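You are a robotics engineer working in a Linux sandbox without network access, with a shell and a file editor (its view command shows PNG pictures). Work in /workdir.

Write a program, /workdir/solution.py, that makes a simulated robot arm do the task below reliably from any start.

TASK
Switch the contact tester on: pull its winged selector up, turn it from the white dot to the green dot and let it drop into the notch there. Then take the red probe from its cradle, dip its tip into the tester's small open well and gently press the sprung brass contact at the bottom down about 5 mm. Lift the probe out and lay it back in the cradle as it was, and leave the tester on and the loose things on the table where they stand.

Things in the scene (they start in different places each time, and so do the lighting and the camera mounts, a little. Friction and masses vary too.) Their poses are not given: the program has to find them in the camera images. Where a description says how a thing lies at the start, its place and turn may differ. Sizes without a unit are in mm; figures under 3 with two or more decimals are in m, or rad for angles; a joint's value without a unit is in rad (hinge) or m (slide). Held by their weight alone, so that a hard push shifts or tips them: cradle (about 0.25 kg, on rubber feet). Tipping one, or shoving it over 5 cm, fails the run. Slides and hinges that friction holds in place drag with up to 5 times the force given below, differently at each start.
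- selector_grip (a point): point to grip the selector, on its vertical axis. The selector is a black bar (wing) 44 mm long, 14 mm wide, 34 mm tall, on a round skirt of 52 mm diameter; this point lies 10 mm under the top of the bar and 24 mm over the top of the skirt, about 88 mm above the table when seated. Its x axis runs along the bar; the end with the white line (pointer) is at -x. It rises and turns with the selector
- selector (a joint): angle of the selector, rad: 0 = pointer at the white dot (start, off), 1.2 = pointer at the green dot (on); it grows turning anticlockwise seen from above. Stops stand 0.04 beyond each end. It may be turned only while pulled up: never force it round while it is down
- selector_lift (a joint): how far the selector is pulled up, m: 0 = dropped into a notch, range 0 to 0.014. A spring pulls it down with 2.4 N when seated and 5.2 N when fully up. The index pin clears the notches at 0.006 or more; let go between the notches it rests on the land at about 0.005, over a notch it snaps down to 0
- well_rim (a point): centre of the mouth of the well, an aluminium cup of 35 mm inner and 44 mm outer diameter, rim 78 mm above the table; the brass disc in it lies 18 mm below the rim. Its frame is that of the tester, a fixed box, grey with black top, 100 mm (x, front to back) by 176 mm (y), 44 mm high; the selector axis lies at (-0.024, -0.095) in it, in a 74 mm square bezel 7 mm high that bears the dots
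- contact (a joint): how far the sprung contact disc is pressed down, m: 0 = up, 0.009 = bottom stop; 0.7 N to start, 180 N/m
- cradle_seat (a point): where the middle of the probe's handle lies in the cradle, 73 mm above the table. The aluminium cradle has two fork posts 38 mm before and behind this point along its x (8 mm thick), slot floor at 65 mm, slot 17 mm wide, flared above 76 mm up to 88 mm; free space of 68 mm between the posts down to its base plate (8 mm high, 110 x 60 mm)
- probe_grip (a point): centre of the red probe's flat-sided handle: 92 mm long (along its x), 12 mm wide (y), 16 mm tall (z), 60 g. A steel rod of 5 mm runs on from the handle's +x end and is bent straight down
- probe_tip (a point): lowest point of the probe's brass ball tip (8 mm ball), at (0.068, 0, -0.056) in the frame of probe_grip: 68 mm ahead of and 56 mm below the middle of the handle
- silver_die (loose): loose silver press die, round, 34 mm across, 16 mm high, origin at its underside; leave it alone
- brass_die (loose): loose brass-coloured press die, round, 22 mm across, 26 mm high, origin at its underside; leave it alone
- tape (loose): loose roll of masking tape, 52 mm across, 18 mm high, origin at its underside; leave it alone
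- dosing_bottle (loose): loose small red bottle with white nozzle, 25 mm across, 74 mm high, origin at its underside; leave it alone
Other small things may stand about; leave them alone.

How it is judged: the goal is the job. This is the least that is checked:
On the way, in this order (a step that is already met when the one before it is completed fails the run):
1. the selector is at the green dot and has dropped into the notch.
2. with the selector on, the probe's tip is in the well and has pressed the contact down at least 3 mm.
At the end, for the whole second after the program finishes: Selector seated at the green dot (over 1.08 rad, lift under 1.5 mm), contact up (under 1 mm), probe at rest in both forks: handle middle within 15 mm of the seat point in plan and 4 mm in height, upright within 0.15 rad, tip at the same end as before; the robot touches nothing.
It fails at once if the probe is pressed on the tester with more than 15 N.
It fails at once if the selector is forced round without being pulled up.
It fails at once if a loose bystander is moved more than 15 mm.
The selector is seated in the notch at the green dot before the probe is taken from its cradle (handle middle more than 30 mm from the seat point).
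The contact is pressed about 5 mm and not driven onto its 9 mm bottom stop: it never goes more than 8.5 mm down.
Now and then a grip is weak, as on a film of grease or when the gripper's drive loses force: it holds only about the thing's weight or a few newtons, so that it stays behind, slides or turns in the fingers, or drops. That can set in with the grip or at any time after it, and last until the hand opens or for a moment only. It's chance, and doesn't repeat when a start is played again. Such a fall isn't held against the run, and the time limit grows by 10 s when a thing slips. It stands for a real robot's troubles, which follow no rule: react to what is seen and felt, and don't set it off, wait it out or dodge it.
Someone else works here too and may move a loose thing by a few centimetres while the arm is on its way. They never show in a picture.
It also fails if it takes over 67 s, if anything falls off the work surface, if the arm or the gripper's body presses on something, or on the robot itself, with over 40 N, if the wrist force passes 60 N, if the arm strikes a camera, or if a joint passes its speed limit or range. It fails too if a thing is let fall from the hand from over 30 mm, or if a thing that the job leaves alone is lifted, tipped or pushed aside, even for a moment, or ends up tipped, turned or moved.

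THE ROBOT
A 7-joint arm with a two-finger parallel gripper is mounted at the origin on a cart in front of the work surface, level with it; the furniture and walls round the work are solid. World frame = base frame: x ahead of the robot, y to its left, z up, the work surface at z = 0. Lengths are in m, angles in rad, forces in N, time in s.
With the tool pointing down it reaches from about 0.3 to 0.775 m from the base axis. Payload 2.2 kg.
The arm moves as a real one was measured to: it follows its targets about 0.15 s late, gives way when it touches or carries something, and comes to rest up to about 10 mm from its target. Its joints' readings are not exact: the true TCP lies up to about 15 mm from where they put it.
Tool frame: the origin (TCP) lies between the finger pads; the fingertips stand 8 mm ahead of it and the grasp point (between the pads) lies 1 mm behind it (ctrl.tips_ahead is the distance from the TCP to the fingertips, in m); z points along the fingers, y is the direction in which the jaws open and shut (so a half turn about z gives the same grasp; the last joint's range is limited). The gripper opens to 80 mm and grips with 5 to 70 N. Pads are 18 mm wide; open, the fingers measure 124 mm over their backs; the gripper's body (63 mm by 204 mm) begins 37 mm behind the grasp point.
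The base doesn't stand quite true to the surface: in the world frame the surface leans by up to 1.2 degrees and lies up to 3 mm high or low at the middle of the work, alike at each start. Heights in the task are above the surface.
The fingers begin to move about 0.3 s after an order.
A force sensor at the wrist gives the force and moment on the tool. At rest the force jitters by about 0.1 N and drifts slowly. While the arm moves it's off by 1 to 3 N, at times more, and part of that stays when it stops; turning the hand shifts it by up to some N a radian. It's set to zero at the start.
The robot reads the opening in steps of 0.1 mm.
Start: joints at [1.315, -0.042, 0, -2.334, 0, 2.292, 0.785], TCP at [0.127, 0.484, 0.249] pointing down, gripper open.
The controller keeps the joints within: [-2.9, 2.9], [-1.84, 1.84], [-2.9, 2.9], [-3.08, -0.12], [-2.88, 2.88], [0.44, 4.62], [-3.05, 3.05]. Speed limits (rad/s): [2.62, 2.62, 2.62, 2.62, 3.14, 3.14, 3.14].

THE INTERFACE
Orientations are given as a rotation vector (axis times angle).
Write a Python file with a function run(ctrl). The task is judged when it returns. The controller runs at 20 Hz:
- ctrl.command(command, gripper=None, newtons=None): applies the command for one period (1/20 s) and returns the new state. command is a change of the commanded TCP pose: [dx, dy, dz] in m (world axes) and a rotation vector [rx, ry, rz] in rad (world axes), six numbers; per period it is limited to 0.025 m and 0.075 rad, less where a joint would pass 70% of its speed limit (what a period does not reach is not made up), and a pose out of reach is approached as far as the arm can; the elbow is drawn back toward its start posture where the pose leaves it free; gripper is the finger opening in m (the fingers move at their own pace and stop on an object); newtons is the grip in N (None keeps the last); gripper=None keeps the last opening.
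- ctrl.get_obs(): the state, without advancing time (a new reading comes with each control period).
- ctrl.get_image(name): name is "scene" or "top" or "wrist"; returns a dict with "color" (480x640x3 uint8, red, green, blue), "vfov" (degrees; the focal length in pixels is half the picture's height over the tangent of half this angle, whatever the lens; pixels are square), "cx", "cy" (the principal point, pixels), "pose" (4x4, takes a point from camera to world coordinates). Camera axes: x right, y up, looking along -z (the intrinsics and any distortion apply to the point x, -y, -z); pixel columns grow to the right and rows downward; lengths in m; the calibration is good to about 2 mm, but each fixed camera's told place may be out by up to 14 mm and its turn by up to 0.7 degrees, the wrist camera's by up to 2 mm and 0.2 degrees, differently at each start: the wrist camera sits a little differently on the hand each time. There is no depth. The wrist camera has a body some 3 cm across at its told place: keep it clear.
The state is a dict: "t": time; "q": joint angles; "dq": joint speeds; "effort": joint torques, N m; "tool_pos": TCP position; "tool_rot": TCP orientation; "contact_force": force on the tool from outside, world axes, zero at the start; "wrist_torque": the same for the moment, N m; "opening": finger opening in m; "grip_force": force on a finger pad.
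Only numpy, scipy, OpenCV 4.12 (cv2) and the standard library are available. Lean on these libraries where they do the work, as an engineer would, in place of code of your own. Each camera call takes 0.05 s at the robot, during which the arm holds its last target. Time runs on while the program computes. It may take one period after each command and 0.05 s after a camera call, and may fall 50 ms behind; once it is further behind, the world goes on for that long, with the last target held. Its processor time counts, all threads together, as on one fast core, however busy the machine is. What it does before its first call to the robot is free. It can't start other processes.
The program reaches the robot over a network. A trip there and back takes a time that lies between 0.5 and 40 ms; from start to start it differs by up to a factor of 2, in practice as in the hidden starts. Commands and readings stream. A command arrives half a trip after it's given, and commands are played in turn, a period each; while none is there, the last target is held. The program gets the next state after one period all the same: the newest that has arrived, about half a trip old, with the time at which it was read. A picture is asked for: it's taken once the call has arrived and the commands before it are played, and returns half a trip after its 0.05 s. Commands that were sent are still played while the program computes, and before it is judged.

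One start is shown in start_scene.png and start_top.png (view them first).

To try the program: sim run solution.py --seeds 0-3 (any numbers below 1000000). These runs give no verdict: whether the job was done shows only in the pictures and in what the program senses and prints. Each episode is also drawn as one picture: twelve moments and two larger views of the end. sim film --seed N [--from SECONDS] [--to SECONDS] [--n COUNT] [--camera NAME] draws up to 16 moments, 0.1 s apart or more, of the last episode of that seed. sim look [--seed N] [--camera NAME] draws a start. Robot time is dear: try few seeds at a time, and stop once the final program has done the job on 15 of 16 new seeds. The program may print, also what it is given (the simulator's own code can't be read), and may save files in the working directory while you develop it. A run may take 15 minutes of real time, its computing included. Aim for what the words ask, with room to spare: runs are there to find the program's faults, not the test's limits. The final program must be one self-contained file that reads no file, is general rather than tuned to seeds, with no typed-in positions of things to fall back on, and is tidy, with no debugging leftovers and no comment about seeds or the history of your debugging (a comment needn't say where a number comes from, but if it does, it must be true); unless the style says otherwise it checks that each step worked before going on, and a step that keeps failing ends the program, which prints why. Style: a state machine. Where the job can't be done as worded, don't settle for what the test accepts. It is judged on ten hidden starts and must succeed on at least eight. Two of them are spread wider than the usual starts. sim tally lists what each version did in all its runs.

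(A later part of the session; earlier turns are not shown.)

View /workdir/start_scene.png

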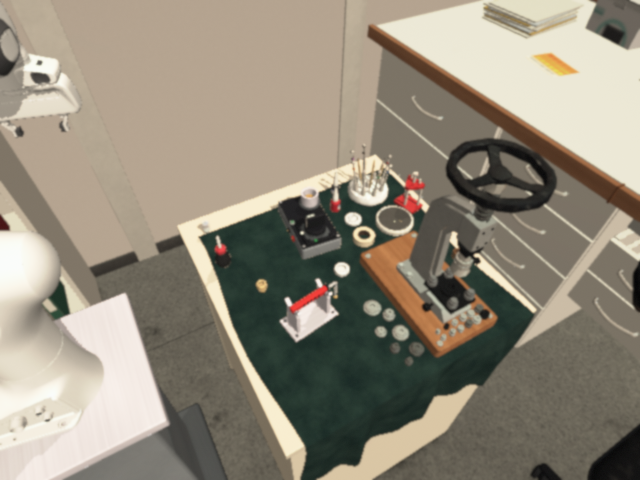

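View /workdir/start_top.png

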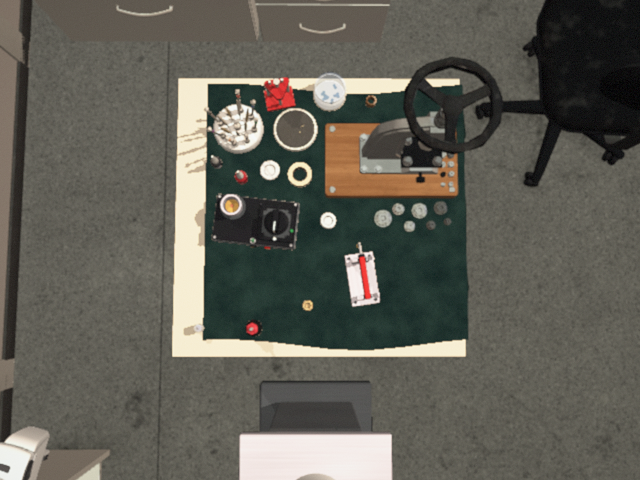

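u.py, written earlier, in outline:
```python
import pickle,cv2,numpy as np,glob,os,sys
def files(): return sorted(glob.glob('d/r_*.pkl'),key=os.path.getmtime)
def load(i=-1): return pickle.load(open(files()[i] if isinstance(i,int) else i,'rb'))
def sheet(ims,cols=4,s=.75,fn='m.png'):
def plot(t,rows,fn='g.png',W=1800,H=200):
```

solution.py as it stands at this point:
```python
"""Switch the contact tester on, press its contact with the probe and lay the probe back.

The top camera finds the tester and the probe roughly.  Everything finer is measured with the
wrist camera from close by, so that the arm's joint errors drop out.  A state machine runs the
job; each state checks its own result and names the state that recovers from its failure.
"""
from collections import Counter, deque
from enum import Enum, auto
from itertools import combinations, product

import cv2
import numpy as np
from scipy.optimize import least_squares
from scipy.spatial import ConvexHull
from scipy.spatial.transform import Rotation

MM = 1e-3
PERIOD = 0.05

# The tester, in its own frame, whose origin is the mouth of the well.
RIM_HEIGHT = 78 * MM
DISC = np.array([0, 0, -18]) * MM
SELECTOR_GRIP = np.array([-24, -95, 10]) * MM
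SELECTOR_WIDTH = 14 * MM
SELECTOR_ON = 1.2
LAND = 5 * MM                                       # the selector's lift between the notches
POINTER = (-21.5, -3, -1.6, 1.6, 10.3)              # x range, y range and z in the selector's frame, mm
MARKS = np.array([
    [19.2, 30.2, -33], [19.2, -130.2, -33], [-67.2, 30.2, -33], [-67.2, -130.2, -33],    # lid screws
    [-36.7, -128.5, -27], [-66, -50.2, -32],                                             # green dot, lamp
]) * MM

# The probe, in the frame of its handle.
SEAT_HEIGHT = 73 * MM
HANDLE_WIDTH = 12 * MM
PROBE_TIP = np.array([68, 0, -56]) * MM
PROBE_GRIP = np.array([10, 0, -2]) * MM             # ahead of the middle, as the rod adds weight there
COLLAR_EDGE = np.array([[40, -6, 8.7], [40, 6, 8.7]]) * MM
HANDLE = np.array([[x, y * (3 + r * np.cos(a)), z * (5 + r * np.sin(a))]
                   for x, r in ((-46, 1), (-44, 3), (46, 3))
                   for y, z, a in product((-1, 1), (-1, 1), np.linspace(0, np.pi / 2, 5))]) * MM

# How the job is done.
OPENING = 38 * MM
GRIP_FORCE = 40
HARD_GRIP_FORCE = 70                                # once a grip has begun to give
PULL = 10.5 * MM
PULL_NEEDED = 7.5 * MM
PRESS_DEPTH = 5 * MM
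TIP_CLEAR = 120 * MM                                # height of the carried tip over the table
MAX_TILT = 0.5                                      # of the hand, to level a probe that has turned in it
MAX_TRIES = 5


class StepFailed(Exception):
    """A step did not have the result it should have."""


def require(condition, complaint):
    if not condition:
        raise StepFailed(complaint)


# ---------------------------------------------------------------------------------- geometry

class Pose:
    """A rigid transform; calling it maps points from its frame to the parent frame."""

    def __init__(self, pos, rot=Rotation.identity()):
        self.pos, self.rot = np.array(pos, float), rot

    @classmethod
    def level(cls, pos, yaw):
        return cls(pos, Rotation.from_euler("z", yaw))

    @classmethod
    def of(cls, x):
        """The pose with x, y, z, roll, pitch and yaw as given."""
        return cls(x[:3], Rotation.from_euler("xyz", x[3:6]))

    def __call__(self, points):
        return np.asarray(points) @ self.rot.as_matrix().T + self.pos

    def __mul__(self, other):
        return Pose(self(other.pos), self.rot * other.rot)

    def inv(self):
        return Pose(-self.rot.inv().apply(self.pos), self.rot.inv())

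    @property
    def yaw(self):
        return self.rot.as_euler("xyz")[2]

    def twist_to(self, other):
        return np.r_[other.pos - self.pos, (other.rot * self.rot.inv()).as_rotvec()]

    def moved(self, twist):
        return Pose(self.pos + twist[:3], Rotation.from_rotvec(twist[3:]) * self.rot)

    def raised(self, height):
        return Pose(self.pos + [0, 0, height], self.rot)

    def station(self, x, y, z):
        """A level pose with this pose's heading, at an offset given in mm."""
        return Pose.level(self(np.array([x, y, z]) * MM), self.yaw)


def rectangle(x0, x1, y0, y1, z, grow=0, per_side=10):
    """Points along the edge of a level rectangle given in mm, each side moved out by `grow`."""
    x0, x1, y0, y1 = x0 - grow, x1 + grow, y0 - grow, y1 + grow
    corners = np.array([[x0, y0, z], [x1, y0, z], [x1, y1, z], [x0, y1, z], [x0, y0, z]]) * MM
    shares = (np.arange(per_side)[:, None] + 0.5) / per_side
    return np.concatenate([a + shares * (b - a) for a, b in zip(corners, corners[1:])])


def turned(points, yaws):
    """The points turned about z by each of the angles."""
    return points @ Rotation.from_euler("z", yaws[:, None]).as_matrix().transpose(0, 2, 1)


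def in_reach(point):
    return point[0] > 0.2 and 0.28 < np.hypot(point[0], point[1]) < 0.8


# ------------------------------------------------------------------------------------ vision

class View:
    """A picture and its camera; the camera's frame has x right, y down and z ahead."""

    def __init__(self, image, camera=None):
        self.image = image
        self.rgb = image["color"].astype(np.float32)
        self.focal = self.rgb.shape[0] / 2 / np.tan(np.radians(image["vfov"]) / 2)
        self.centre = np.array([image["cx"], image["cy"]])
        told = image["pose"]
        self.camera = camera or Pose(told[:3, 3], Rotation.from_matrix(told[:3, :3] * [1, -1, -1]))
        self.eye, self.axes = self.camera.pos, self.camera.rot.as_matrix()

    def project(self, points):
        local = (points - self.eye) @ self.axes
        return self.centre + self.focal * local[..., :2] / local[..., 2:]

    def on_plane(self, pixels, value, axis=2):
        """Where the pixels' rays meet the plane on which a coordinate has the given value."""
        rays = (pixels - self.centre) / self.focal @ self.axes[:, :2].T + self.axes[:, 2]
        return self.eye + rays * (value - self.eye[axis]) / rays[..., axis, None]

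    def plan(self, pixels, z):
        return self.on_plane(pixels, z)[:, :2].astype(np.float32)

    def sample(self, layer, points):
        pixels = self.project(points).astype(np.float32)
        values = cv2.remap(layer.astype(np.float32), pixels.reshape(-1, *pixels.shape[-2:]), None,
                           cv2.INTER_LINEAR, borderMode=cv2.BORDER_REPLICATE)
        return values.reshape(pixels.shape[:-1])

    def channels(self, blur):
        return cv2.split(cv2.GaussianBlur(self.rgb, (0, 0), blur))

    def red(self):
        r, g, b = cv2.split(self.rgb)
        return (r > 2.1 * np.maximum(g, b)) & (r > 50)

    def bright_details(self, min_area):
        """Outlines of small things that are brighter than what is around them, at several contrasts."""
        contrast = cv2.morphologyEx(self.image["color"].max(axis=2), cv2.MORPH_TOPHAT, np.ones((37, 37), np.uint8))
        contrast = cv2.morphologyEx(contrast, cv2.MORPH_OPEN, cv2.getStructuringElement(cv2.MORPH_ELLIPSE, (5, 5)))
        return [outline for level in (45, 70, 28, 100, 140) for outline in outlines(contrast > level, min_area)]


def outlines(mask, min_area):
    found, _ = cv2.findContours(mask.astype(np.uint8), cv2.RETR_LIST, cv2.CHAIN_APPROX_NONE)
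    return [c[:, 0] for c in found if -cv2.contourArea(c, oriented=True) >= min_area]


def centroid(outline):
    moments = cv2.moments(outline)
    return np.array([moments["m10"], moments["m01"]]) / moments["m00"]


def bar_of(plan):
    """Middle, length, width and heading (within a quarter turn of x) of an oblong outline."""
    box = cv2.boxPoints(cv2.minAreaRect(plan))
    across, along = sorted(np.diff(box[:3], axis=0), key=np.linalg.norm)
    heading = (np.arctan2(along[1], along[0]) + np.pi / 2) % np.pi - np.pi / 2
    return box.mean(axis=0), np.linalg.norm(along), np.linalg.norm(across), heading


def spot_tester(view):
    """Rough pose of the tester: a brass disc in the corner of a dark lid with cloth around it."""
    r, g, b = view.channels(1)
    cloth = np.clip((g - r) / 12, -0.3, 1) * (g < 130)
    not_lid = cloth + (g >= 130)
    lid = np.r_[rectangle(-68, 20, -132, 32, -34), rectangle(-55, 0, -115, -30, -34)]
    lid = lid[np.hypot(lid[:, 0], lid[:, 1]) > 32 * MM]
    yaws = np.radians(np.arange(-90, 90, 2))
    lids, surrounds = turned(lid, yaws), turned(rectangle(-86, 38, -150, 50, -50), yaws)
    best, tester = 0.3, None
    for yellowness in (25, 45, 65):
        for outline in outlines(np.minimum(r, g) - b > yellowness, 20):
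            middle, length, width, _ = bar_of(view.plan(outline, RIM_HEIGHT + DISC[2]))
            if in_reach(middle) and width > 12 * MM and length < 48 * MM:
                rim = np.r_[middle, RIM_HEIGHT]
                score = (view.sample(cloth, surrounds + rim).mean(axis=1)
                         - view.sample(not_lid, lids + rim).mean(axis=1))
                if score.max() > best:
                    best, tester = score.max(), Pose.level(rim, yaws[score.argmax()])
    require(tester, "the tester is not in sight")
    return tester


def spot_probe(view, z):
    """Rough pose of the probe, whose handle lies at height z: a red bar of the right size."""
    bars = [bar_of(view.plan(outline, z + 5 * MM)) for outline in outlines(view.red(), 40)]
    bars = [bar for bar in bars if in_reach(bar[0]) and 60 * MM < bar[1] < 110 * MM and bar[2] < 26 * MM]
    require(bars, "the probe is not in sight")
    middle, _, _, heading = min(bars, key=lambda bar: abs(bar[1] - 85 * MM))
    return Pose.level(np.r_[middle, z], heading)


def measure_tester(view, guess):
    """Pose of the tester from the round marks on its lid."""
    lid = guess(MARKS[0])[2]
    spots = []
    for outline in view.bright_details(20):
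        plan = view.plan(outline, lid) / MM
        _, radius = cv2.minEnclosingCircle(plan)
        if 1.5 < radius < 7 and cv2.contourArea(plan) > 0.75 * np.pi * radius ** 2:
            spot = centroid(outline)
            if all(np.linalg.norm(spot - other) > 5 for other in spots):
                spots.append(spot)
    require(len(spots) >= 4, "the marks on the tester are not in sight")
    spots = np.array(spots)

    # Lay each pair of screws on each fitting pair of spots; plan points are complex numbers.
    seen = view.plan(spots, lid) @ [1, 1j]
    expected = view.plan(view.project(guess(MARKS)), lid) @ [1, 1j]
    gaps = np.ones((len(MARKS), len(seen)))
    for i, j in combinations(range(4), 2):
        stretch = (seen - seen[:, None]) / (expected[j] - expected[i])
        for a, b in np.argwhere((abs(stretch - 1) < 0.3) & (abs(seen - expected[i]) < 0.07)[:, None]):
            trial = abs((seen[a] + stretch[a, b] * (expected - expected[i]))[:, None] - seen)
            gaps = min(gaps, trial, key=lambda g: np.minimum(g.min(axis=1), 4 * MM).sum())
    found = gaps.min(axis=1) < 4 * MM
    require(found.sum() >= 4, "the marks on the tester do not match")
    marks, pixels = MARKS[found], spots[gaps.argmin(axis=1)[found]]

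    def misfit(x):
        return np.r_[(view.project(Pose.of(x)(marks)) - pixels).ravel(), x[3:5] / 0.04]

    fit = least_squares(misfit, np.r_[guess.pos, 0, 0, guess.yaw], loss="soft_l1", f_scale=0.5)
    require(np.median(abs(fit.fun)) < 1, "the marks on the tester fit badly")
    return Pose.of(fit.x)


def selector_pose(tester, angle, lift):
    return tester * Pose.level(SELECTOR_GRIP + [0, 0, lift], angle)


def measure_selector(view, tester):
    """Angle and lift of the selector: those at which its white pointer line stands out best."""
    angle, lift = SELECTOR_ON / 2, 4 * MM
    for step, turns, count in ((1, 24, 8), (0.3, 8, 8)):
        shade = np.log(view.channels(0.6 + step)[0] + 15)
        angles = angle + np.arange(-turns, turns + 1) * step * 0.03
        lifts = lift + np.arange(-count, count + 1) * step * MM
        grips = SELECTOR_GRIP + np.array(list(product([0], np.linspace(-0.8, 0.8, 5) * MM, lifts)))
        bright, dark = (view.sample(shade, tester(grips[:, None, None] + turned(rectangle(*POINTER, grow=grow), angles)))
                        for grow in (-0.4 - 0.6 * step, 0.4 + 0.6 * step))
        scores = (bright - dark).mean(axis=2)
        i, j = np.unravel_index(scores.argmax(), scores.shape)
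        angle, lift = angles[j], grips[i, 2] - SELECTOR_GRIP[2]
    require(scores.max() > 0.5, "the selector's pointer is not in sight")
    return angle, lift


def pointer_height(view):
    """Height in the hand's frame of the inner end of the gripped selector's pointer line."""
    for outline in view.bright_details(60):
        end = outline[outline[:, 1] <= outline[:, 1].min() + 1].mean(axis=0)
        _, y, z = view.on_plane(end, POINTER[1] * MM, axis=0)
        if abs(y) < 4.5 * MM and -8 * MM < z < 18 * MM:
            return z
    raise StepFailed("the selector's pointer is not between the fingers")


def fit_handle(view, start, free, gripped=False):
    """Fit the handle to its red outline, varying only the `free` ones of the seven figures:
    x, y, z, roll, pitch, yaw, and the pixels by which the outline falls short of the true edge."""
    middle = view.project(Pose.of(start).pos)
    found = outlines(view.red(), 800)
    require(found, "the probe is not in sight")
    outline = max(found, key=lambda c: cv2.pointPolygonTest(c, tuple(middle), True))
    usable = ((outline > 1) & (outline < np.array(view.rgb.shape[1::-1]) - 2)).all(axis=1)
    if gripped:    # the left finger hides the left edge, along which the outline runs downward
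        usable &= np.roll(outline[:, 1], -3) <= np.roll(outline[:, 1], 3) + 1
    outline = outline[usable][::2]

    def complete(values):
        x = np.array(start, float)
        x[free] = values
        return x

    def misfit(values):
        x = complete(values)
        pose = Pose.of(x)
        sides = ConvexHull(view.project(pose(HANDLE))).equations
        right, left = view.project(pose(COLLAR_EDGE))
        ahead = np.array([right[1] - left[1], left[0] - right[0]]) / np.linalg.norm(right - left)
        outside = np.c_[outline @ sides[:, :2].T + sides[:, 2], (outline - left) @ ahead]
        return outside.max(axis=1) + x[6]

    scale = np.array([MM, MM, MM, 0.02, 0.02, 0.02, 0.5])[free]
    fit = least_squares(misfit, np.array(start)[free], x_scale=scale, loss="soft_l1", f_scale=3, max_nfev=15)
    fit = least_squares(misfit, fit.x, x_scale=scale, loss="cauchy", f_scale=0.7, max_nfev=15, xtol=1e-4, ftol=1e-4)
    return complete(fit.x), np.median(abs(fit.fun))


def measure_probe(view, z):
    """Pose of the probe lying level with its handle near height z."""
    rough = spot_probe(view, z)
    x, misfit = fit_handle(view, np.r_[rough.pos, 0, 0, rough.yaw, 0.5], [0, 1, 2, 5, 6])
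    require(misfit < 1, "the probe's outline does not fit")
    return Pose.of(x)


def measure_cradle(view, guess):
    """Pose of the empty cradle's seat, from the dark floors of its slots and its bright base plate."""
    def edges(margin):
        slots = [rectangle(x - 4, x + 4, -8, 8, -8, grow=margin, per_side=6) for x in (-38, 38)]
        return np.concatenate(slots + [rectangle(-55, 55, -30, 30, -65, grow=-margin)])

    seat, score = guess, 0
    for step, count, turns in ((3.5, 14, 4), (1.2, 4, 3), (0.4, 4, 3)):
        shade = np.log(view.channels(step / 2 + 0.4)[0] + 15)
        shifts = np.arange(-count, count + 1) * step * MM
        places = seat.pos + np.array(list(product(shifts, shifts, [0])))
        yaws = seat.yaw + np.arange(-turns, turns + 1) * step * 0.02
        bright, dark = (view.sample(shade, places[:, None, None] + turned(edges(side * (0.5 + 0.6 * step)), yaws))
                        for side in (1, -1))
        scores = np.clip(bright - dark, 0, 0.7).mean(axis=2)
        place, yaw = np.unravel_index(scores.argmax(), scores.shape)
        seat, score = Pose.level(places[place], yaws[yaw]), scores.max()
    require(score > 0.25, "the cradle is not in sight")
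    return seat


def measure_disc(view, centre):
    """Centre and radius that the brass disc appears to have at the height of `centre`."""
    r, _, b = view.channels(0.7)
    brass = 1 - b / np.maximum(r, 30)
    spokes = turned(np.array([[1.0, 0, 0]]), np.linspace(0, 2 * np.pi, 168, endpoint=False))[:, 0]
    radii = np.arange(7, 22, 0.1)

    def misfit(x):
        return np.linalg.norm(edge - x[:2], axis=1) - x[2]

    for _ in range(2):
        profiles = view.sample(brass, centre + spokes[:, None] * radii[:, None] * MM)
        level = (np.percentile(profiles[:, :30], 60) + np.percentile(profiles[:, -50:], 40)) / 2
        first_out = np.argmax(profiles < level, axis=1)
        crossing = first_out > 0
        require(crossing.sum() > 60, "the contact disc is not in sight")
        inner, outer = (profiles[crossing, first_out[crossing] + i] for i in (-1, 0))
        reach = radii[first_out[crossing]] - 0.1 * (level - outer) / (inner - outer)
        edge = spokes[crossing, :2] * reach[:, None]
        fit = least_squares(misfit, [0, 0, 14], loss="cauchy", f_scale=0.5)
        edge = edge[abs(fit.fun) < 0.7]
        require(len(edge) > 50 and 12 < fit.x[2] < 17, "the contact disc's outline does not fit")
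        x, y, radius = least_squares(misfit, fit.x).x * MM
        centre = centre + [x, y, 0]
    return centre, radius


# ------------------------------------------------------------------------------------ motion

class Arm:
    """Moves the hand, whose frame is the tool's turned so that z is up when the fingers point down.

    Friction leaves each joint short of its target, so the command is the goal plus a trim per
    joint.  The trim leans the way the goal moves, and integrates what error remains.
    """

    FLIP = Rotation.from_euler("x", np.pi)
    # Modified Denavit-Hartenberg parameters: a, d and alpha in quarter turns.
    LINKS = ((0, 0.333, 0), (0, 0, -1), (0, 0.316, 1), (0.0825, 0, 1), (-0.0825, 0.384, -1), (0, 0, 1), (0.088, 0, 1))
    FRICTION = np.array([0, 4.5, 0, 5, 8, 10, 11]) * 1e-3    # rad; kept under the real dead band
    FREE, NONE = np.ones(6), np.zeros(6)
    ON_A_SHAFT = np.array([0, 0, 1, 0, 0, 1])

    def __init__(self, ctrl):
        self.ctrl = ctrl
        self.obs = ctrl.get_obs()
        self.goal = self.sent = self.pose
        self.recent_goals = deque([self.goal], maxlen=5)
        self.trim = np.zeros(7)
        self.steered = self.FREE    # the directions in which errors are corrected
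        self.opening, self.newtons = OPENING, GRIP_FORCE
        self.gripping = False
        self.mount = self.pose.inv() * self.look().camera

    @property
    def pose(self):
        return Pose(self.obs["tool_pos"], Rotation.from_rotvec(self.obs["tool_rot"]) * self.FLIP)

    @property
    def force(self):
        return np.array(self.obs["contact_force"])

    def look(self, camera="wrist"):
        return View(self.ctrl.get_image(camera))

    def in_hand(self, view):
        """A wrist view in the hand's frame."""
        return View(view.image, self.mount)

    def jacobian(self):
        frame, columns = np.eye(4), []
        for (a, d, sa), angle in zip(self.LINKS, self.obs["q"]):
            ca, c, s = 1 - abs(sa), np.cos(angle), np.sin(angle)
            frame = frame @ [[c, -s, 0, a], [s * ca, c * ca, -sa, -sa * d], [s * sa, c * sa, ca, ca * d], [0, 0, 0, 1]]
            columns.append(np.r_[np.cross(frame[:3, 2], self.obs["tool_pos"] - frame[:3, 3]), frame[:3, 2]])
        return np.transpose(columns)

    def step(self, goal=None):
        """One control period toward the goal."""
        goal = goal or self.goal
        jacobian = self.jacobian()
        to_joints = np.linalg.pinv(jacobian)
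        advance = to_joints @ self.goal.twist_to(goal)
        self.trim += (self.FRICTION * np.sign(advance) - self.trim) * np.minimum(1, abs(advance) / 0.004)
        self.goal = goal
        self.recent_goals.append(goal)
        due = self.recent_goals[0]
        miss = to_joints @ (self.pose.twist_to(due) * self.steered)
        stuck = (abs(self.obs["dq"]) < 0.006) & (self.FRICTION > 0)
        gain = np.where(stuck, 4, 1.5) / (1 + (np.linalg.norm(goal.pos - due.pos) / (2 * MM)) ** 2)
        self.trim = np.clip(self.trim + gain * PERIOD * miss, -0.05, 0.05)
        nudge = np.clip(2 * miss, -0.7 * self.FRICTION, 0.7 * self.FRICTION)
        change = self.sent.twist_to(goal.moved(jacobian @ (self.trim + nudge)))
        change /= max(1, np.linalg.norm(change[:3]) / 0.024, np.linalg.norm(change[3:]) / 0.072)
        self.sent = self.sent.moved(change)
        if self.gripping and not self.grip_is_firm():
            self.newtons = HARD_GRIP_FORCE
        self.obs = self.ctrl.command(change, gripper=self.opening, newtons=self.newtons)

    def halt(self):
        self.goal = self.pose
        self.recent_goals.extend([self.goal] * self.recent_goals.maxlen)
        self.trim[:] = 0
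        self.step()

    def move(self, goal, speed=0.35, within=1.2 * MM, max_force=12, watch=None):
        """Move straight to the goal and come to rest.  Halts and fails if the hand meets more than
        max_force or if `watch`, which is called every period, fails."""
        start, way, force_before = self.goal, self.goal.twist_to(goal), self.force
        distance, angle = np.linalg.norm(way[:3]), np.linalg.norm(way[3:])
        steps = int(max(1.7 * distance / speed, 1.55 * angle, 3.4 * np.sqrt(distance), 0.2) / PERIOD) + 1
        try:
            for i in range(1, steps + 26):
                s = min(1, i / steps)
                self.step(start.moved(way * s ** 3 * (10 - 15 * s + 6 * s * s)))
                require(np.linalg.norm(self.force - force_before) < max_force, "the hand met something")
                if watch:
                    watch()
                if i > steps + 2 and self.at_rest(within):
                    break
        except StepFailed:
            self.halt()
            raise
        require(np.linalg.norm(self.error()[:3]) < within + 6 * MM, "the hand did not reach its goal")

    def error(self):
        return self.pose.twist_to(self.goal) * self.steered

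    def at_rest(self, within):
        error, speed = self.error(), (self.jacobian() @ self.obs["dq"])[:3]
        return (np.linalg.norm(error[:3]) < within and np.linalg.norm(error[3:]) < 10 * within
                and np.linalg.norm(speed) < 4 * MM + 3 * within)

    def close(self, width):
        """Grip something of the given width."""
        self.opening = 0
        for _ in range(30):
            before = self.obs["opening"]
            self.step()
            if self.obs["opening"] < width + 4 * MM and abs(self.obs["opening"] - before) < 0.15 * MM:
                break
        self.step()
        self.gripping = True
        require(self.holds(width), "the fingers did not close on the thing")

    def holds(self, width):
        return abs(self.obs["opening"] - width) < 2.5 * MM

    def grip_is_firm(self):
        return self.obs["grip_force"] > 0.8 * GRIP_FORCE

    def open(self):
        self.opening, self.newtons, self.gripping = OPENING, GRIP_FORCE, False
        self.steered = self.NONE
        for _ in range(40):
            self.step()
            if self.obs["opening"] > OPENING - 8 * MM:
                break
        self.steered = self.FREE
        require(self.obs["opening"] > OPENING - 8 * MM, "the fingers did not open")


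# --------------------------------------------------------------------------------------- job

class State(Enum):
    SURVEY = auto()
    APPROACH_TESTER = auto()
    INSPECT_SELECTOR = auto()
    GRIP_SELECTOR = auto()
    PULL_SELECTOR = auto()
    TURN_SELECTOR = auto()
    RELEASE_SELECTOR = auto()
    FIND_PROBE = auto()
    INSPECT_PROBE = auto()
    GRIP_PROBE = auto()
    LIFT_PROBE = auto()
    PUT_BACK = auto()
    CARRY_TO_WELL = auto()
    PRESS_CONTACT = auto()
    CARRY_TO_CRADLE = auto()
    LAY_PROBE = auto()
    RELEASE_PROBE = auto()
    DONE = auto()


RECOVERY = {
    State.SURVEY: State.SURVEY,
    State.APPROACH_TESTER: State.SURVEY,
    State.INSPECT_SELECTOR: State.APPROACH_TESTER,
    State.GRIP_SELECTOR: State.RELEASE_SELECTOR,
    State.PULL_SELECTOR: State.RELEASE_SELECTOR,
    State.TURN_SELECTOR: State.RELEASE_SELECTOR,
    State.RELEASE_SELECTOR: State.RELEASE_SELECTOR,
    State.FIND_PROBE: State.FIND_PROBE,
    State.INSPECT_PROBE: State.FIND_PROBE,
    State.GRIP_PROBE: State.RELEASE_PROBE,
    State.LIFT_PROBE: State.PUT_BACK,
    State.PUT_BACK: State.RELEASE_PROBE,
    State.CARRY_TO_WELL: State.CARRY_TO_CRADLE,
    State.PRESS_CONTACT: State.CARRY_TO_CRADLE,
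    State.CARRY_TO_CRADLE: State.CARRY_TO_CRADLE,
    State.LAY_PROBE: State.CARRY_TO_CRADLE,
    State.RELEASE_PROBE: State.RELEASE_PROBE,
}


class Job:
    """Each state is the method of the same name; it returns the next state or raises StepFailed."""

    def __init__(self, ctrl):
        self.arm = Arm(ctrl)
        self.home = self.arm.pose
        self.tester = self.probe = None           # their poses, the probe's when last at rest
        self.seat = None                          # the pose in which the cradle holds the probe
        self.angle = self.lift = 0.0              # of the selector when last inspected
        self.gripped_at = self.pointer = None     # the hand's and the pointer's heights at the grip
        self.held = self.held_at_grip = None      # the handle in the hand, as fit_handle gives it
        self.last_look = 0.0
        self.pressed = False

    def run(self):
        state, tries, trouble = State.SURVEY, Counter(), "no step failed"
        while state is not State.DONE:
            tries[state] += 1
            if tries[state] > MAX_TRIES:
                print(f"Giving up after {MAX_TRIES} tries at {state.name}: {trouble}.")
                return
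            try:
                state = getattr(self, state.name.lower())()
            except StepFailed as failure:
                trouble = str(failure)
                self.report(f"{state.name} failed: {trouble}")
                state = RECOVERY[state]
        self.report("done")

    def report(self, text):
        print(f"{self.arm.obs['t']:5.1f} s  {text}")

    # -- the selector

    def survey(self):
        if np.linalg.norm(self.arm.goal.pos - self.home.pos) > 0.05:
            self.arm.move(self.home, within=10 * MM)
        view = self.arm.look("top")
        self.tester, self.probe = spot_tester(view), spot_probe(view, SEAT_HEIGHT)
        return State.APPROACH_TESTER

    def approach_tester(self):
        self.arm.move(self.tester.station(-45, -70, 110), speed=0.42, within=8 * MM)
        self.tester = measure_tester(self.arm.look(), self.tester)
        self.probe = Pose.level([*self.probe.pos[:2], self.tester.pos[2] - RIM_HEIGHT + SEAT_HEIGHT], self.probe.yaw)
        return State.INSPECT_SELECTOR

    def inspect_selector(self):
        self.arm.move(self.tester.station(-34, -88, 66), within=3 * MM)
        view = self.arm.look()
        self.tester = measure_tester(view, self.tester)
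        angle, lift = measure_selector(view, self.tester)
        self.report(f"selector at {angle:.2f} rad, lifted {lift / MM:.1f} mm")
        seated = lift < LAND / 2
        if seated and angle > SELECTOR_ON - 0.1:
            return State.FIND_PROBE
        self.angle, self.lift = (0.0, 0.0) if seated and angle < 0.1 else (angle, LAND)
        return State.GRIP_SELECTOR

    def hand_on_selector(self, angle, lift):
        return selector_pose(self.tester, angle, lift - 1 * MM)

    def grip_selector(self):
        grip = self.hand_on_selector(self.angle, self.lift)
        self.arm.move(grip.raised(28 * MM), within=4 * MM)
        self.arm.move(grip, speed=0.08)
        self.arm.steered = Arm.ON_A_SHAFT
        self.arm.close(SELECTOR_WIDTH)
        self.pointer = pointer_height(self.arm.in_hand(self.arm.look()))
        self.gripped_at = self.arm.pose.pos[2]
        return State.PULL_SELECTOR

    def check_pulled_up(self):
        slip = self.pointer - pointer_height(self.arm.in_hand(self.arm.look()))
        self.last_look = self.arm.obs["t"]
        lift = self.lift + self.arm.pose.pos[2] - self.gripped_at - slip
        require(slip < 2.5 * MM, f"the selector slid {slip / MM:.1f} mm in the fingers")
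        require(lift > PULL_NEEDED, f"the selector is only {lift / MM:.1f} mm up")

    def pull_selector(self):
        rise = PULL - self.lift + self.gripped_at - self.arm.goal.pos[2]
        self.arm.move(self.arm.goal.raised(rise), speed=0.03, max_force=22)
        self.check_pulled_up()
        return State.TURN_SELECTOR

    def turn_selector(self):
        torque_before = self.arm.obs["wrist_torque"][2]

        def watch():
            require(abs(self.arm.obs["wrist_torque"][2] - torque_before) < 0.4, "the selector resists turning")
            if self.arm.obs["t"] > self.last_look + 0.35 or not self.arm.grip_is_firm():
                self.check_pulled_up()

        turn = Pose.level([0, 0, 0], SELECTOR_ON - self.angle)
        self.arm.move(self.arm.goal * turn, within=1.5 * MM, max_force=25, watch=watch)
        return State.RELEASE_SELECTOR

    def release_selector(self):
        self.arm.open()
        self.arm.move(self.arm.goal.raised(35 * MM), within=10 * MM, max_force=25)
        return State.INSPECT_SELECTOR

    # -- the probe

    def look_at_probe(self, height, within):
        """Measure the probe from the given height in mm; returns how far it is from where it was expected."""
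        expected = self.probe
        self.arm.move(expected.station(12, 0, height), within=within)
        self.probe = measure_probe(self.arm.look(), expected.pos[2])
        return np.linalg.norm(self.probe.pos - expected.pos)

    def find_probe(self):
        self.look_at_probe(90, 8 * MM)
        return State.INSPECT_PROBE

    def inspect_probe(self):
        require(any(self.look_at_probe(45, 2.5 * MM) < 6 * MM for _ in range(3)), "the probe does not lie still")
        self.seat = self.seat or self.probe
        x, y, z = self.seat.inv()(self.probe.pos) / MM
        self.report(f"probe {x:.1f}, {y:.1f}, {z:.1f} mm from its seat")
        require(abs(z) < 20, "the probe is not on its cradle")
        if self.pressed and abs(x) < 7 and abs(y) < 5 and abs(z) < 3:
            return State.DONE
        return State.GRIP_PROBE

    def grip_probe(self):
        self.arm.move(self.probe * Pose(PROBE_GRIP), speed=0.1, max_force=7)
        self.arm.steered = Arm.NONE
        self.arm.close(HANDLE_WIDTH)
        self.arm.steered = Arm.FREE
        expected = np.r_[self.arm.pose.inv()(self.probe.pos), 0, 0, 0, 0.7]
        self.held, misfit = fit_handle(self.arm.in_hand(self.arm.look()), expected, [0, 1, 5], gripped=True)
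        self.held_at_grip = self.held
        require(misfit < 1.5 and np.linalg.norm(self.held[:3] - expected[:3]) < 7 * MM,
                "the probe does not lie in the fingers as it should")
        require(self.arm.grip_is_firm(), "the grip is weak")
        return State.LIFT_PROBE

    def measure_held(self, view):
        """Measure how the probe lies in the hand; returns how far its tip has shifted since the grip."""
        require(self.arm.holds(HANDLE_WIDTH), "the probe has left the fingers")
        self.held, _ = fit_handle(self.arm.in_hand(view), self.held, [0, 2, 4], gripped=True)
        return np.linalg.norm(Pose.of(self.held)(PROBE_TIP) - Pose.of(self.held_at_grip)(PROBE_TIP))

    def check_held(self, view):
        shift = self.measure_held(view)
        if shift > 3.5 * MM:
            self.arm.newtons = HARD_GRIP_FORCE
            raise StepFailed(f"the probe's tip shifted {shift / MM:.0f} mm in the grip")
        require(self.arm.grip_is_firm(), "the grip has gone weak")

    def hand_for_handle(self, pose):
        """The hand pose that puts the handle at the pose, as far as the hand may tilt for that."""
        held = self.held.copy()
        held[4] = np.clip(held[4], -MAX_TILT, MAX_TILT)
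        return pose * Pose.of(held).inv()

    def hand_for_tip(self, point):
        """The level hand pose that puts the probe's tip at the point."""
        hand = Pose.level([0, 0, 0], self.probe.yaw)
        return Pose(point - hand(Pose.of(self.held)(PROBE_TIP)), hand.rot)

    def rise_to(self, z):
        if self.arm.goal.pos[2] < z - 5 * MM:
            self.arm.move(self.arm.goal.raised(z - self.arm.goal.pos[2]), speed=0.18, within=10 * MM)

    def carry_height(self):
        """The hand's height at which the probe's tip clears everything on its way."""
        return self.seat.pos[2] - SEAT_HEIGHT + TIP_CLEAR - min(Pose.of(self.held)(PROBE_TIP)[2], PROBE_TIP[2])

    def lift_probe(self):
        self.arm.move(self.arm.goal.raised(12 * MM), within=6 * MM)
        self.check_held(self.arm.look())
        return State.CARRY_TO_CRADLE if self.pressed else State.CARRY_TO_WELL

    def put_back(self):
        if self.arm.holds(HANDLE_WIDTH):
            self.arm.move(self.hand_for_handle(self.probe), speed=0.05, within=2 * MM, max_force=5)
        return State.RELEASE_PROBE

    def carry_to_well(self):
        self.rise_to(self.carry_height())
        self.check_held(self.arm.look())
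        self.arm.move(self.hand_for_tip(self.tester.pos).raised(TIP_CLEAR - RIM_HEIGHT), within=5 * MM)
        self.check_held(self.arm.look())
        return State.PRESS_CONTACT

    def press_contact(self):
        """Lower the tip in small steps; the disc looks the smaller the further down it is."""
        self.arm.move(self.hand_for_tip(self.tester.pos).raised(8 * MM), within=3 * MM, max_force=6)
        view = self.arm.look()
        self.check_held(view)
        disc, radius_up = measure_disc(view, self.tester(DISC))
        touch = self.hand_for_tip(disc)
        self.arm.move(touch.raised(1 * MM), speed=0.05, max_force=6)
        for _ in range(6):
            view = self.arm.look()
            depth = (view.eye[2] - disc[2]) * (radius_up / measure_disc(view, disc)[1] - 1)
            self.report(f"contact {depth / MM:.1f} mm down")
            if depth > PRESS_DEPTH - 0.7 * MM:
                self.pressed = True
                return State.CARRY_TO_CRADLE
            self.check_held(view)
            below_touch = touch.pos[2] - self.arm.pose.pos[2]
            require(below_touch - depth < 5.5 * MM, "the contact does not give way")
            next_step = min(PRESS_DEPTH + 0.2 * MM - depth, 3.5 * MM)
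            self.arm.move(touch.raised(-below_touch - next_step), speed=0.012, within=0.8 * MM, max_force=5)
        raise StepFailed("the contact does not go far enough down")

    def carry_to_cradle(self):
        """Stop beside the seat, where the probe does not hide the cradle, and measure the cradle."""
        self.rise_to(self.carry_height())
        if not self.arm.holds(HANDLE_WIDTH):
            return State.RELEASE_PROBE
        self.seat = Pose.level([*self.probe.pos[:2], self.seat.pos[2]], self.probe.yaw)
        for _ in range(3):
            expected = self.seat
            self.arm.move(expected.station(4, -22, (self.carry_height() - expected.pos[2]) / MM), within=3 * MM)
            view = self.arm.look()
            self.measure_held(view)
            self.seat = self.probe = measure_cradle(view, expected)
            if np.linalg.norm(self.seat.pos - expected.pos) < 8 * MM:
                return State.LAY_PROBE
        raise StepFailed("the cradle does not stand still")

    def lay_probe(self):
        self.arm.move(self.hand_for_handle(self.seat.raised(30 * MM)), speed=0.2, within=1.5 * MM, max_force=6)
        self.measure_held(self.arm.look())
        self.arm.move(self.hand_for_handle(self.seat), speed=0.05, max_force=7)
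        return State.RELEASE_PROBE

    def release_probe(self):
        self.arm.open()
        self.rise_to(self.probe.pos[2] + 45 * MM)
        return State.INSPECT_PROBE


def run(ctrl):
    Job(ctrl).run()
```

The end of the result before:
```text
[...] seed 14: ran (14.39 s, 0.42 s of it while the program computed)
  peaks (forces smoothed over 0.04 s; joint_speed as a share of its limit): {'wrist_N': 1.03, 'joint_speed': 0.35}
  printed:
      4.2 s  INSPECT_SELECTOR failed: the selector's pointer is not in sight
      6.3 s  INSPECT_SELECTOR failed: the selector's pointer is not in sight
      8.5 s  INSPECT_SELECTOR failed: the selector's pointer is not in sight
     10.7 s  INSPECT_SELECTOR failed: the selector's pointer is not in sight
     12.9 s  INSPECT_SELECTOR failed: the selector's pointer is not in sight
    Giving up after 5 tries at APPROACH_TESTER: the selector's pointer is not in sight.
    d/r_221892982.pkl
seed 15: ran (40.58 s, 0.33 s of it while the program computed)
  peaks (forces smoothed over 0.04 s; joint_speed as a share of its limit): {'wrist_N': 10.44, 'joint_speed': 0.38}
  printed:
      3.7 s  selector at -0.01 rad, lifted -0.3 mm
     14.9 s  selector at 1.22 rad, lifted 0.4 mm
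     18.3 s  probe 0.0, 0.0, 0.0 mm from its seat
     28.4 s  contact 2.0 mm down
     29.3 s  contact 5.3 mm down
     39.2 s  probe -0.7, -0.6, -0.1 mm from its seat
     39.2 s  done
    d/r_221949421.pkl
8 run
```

```bash
cd /workdir; python3 -c "
from u import *
from solution import *
L,I=load('d/r_221892982.pkl');J=[i for i in I if i['state'][:4] in('appr','insp')];S=[J[0],J[1]]
L,I=load('d/r_221879057.pkl');J=[i for i in I if i['state'][:6] in('grip_p','lift_p')];S+=J[:4]
for i in J:print(i['state'],i['held'] is not None and i['held']*1e3,i['obs']['grip_force'],i['obs']['opening'])
L,I=load('d/r_221928350.pkl');J=[i for i in I if i['state'][:4] in('lay_',) or i['state']=='carry_to_cradle'];S+=J[:3]
for i in J:print(i['state'],i['held']*1e3,i['seat']*1e3,i['obs']['grip_force'],i['obs']['opening'])
for o in L:
  if 34.2<o['t']<35.5: print('%.2f'%o['t'],(o['goal'][:3]-o['tool_pos'])*1e3,'%.1f'%(o['tool_pos'][2]*1e3),o['contact_force'],o['wrist_torque'])
print([i['obs']['tool_pos'] *1e3 for i in I if i['state']=='grip_probe'])
sheet(S,3,1)"
```

View /workdir/m.png

```text
grip_probe False 39.99082803726196 0.011741999999999999
lift_probe [ -9.3    0.63   1.87   0.     0.     3.52 700.  ] 1.5446648932993412 0.011948
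grip_probe [-10.42   0.63  -4.17   0.    10.25   3.52 700.  ] 39.991174936294556 0.011741999999999999
lift_probe [ -9.44   0.67   2.02   0.     0.     2.2  700.  ] 4.222288280725479 0.011948
grip_probe [ -9.58   0.67  -4.26   0.    12.4    2.2  700.  ] 39.99245524406433 0.011741999999999999
lift_probe [-10.21   0.7    1.85   0.     0.     5.26 700.  ] 39.99262511730194 0.011741999999999999
carry_to_cradle [-11.1   -1.94   2.05   0.    -3.79  -3.13 700.  ] [ 560.    104.9    79.87 -342.63] 39.995757937431335 0.011741999999999999
lay_probe [-11.06  -1.94   2.13   0.     2.63  -3.13 700.  ] [ 562.7   102.6    79.87 -342.63] 39.99612629413605 0.011741999999999999
carry_to_cradle [-10.92  -1.94   2.11   0.    -1.72  -3.13 700.  ] [ 562.7   102.6    79.87 -342.63] 39.9959135055542 0.011741999999999999
lay_probe [-11.08  -1.94   2.17   0.     4.46  -3.13 700.  ] [ 562.7   103.     79.87 -342.63] 39.996058344841 0.011741999999999999
34.21 [-0.89 -0.44 -0.37] 108.1 [ 0.78  0.13 -0.97] [-0.01 -0.03 -0.02]
34.26 [-0.59 -0.38 -0.13] 107.9 [ 0.47  0.56 -0.75] [ 0.   -0.03 -0.01]
34.39 [-0.47 -0.21 -0.02] 107.8 [ 0.49  0.39 -0.66] [ 0.   -0.04 -0.03]
34.44 [-0.48 -0.17 -0.22] 107.8 [ 0.52  0.58 -0.59] [ 0.01 -0.05 -0.01]
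34.49 [-0.48 -0.12 -0.69] 107.8 [ 0.57  0.55 -0.6 ] [ 0.01 -0.04 -0.02]
34.54 [-0.49 -0.09 -1.52] 107.8 [ 0.54  0.53 -0.54] [ 0.   -0.04 -0.03]
34.59 [-0.41 -0.05 -2.66] 107.7 [ 0.71  0.38 -0.63] [ 0.   -0.07 -0.02]
34.64 [-0.04  0.05 -3.96] 107.4 [ 0.73  0.42 -0.79] [ 0.   -0.06 -0.02]
34.69 [ 0.67  0.18 -5.32] 106.8 [ 0.55  0.54 -0.56] [ 0.01 -0.07 -0.03]
34.74 [ 1.57  0.36 -6.6 ] 105.8 [ 0.16  0.41 -0.58] [-0.   -0.05 -0.02]
34.79 [ 2.46  0.5  -7.66] 104.4 [-0.15  0.45 -0.26] [-0.   -0.04 -0.02]
34.84 [ 3.03  0.55 -8.44] 102.5 [ 0.35  0.02 -0.91] [-0.01 -0.03 -0.01]
34.89 [ 3.1   0.54 -9.01] 100.4 [ 0.73  0.44 -0.84] [ 0.   -0.03 -0.01]
34.94 [ 2.94  0.49 -9.37] 98.2 [ 0.47 -0.03  0.01] [ 0.01 -0.06 -0.01]
34.99 [ 2.85  0.47 -9.45] 95.8 [ 0.89  0.14 -0.2 ] [ 0.01 -0.05 -0.02]
35.04 [ 2.86  0.44 -9.2 ] 93.2 [ 1.22  0.54 -0.33] [ 0.01 -0.05 -0.03]
35.09 [ 2.88  0.42 -8.62] 90.7 [ 0.87  0.22 -1.  ] [-0.01 -0.05 -0.02]
35.14 [ 2.87  0.36 -7.76] 88.2 [-0.96  0.31  6.15] [-0.1   0.25 -0.04]
35.19 [-0.38 -0.27  1.72] 86.5 [ 0.52  0.79 -0.29] [ 0.18 -0.11 -0.06]
35.24 [-0.62 -0.58  3.53] 84.8 [ 0.36  1.06 -0.48] [ 0.03 -0.08 -0.02]
35.29 [-0.24 -0.6   5.45] 83.5 [ 0.45  0.47 -1.82] [ 0.05  0.02 -0.04]
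35.34 [-0.12 -0.58  7.05] 83.4 [ 1.39  0.49 -0.06] [ 0.06 -0.19 -0.02]
35.39 [-0.2  -0.59  9.5 ] 83.6 [ 0.51  0.36 -0.77] [ 0.02 -0.03 -0.03]
35.44 [-0.28 -0.59 13.12] 83.8 [ 0.58  0.25 -0.81] [ 0.01 -0.04 -0.03]
35.49 [-0.39 -0.61 17.55] 84.4 [ 0.71  0.29 -1.05] [ 0.01 -0.06 -0.02]
[array([569.19, 101.8 ,  77.73])]
```

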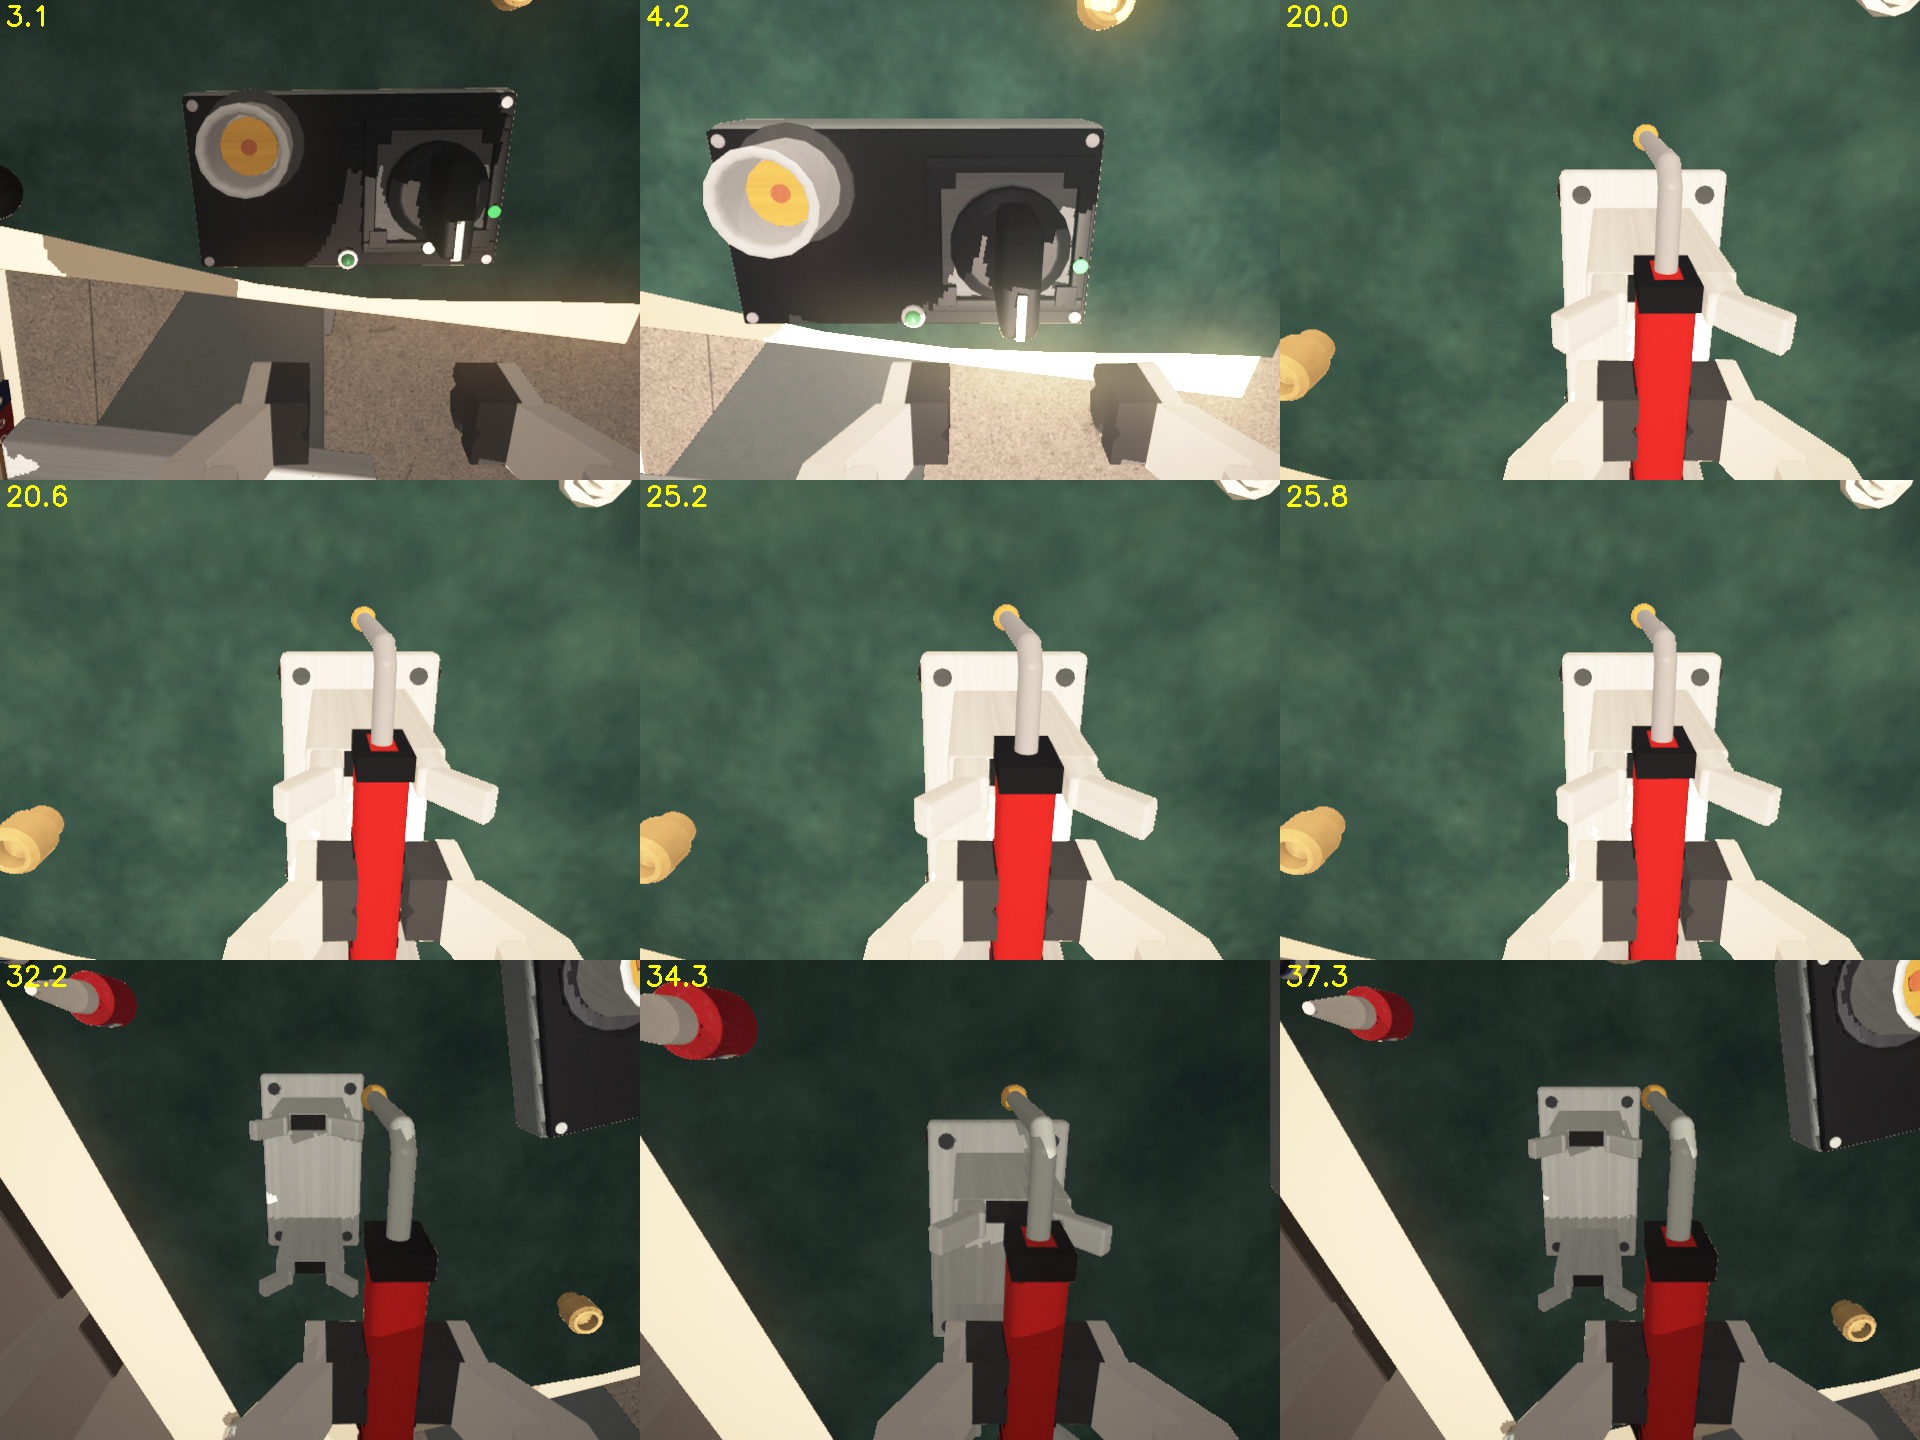

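```bash
cd /workdir; python3 - <<'E'
s=open('solution.py').read()
def rep(a,b,n=1):
    global s
    assert s.count(a)>=1,a
    s=s.replace(a,b)
rep('scores.max() > 0.5, "the selector','scores.max() > 0.15, "the selector')
rep('''        try:
            for i in range(1, steps + 26):''','''        try:
            for i in range(1, steps + 26):
                last_force = self.force''')
rep('''                require(np.linalg.norm(self.force - force_before) < max_force, "the hand met something")
''','''                pushes = np.linalg.norm([last_force - force_before, self.force - force_before], axis=1)
                require(pushes.min() < max_force and pushes.max() < 2 * max_force, "the hand met something")
''')
rep('''self.seat.raised(30 * MM)), speed=0.2, within=1.5 * MM, max_force=6)''','''self.seat.raised(18 * MM)), speed=0.13, max_force=5)''')
rep('''self.hand_for_handle(self.seat), speed=0.05, max_force=7)''','''self.hand_for_handle(self.seat), speed=0.03, max_force=6)''')
open('solution.py','w').write(s)
E
cat > hook.py <<'E'
def hook(j,r):
    A=j.arm; step=A.step; S=dict(t0=None,done=False)
    state,delay,width,dur,skip=CASE
    if skip: j.inspect_selector=lambda: State.FIND_PROBE
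    def st(goal=None):
        t=A.obs['t']
        if r.state==state and S['t0'] is None: S['t0']=t+delay
        if S['t0'] is not None and not S['done'] and t>S['t0']:
            if A.gripping: A.opening=width
            if t>S['t0']+dur or not A.gripping:
                S['done']=True
                if A.gripping: A.opening=0
        step(goal)
    A.step=st
E
mk(){ (cat solution.py rec.py hook.py; echo "CASE=$2") > $1.py; }
mk fa "('turn_selector',0.8,0.016,5,False)"; mk fb "('carry_to_well',0.3,0.016,.5,True)"; mk fc "('carry_to_well',1.6,0.016,.5,True)"; mk fd "('press_contact',2.0,0.016,.5,True)"
sim run fa.py --seeds 14; sim run fb.py --seeds 13; sim run fc.py --seeds 3;  sim run fd.py --seeds 4
```

```text
seed 14: ran (46.64 s, 0.23 s of it while the program computed)
  peaks (forces smoothed over 0.04 s; joint_speed as a share of its limit): {'wrist_N': 8.05, 'joint_speed': 0.37}
  printed:
      4.2 s  selector at -0.01 rad, lifted 0.0 mm
     10.3 s  TURN_SELECTOR failed: the selector slid 5.3 mm in the fingers
     13.0 s  selector at 0.46 rad, lifted 5.0 mm
     22.8 s  selector at 1.21 rad, lifted 0.1 mm
     25.7 s  probe 0.0, 0.0, 0.0 mm from its seat
     34.0 s  contact 0.1 mm down
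     35.2 s  contact 1.8 mm down
     36.3 s  contact 4.8 mm down
     45.2 s  probe 0.4, -0.8, 0.6 mm from its seat
     45.2 s  done
    survey 0.0, approach_ 0.0, inspect_s 3.0, grip_sele 4.2, pull_sele 7.0, turn_sele 8.9, release_s 10.3, inspect_s 11.7, grip_sele 13.0, pull_sele 16.0, turn_sele 17.4, release_s 19.1, inspect_s 20.5, find_prob 22.8, inspect_p 24.7, grip_prob 25.7, lift_prob 27.8, carry_to_ 28.4, press_con 31.6, carry_to_ 36.3, lay_probe 39.4, release_p 43.2, inspect_p 44.8
    d/r_222081623.pkl
seed 14 drawn, picture: /workdir/pics/film_21_14.png
1 run
seed 13: ran (32.77 s, 0.2 s of it while the program computed)
  peaks (forces smoothed over 0.04 s; joint_speed as a share of its limit): {'wrist_N': 1.65, 'joint_speed': 0.28}
  printed:
      6.8 s  probe 0.0, 0.0, 0.0 mm from its seat
     11.1 s  CARRY_TO_WELL failed: the probe has left the fingers
     13.1 s  probe 1.8, 1.2, -0.2 mm from its seat
     21.4 s  contact -0.4 mm down
     22.2 s  contact 1.4 mm down
     23.0 s  contact 4.5 mm down
     31.4 s  probe 0.7, -1.2, -0.2 mm from its seat
     31.4 s  done
    survey 0.0, approach_ 0.0, find_prob 3.4, inspect_p 5.2, grip_prob 6.8, lift_prob 9.2, carry_to_ 9.8, carry_to_ 11.1, release_p 11.1, inspect_p 11.9, grip_prob 13.1, lift_prob 15.1, carry_to_ 15.7, press_con 18.6, carry_to_ 23.0, lay_probe 25.8, release_p 29.4, inspect_p 30.9
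    d/r_222129205.pkl
seed 13 drawn, picture: /workdir/pics/film_22_13.png
1 run
seed 3: ran (24.03 s)
  peaks (forces smoothed over 0.04 s; joint_speed as a share of its limit): {'wrist_N': 14.08, 'joint_speed': 0.33}
  printed:
      6.2 s  probe 0.0, 0.0, 0.0 mm from its seat
     11.6 s  CARRY_TO_WELL failed: the probe has left the fingers
     13.9 s  INSPECT_PROBE failed: the probe is not in sight
     16.3 s  INSPECT_PROBE failed: the hand met something
     16.7 s  FIND_PROBE failed: the hand met something
     19.6 s  probe -15.6, -85.0, -77.1 mm from its seat
     19.6 s  INSPECT_PROBE failed: the probe is not on its cradle
     22.7 s  probe -16.1, -85.1, -77.8 mm from its seat
     22.7 s  INSPECT_PROBE failed: the probe is not on its cradle
    Giving up after 5 tries at FIND_PROBE: the probe is not on its cradle.
    survey 0.0, approach_ 0.0, find_prob 3.3, inspect_p 5.2, grip_prob 6.2, lift_prob 8.2, carry_to_ 8.9, carry_to_ 11.6, release_p 11.6, inspect_p 12.4, find_prob 13.9, inspect_p 14.9, find_prob 16.3, find_prob 16.7, inspect_p 17.6, find_prob 19.6, inspect_p 20.6
    d/r_222166118.pkl
seed 3 drawn, picture: /workdir/pics/film_23_3.png
1 run
seed 4: ran (23.94 s)
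  peaks (forces smoothed over 0.04 s; joint_speed as a share of its limit): {'wrist_N': 1.68, 'joint_speed': 0.26}
  printed:
      6.1 s  probe 0.0, 0.0, 0.0 mm from its seat
     15.2 s  contact 0.1 mm down
     15.2 s  PRESS_CONTACT failed: the probe has left the fingers
     20.1 s  INSPECT_PROBE failed: the probe is not in sight
     21.1 s  FIND_PROBE failed: the probe is not in sight
     21.6 s  FIND_PROBE failed: the probe is not in sight
     22.1 s  FIND_PROBE failed: the probe is not in sight
     22.6 s  FIND_PROBE failed: the probe is not in sight
    Giving up after 5 tries at FIND_PROBE: the probe is not in sight.
    survey 0.0, approach_ 0.0, find_prob 2.9, inspect_p 4.8, grip_prob 6.1, lift_prob 8.4, carry_to_ 9.0, press_con 12.5, carry_to_ 15.2, release_p 16.4, inspect_p 17.1, find_prob 20.1, find_prob 21.1, find_prob 21.6, find_prob 22.1
    d/r_222204274.pkl
seed 4 drawn, picture: /workdir/pics/film_24_4.png
1 run
```

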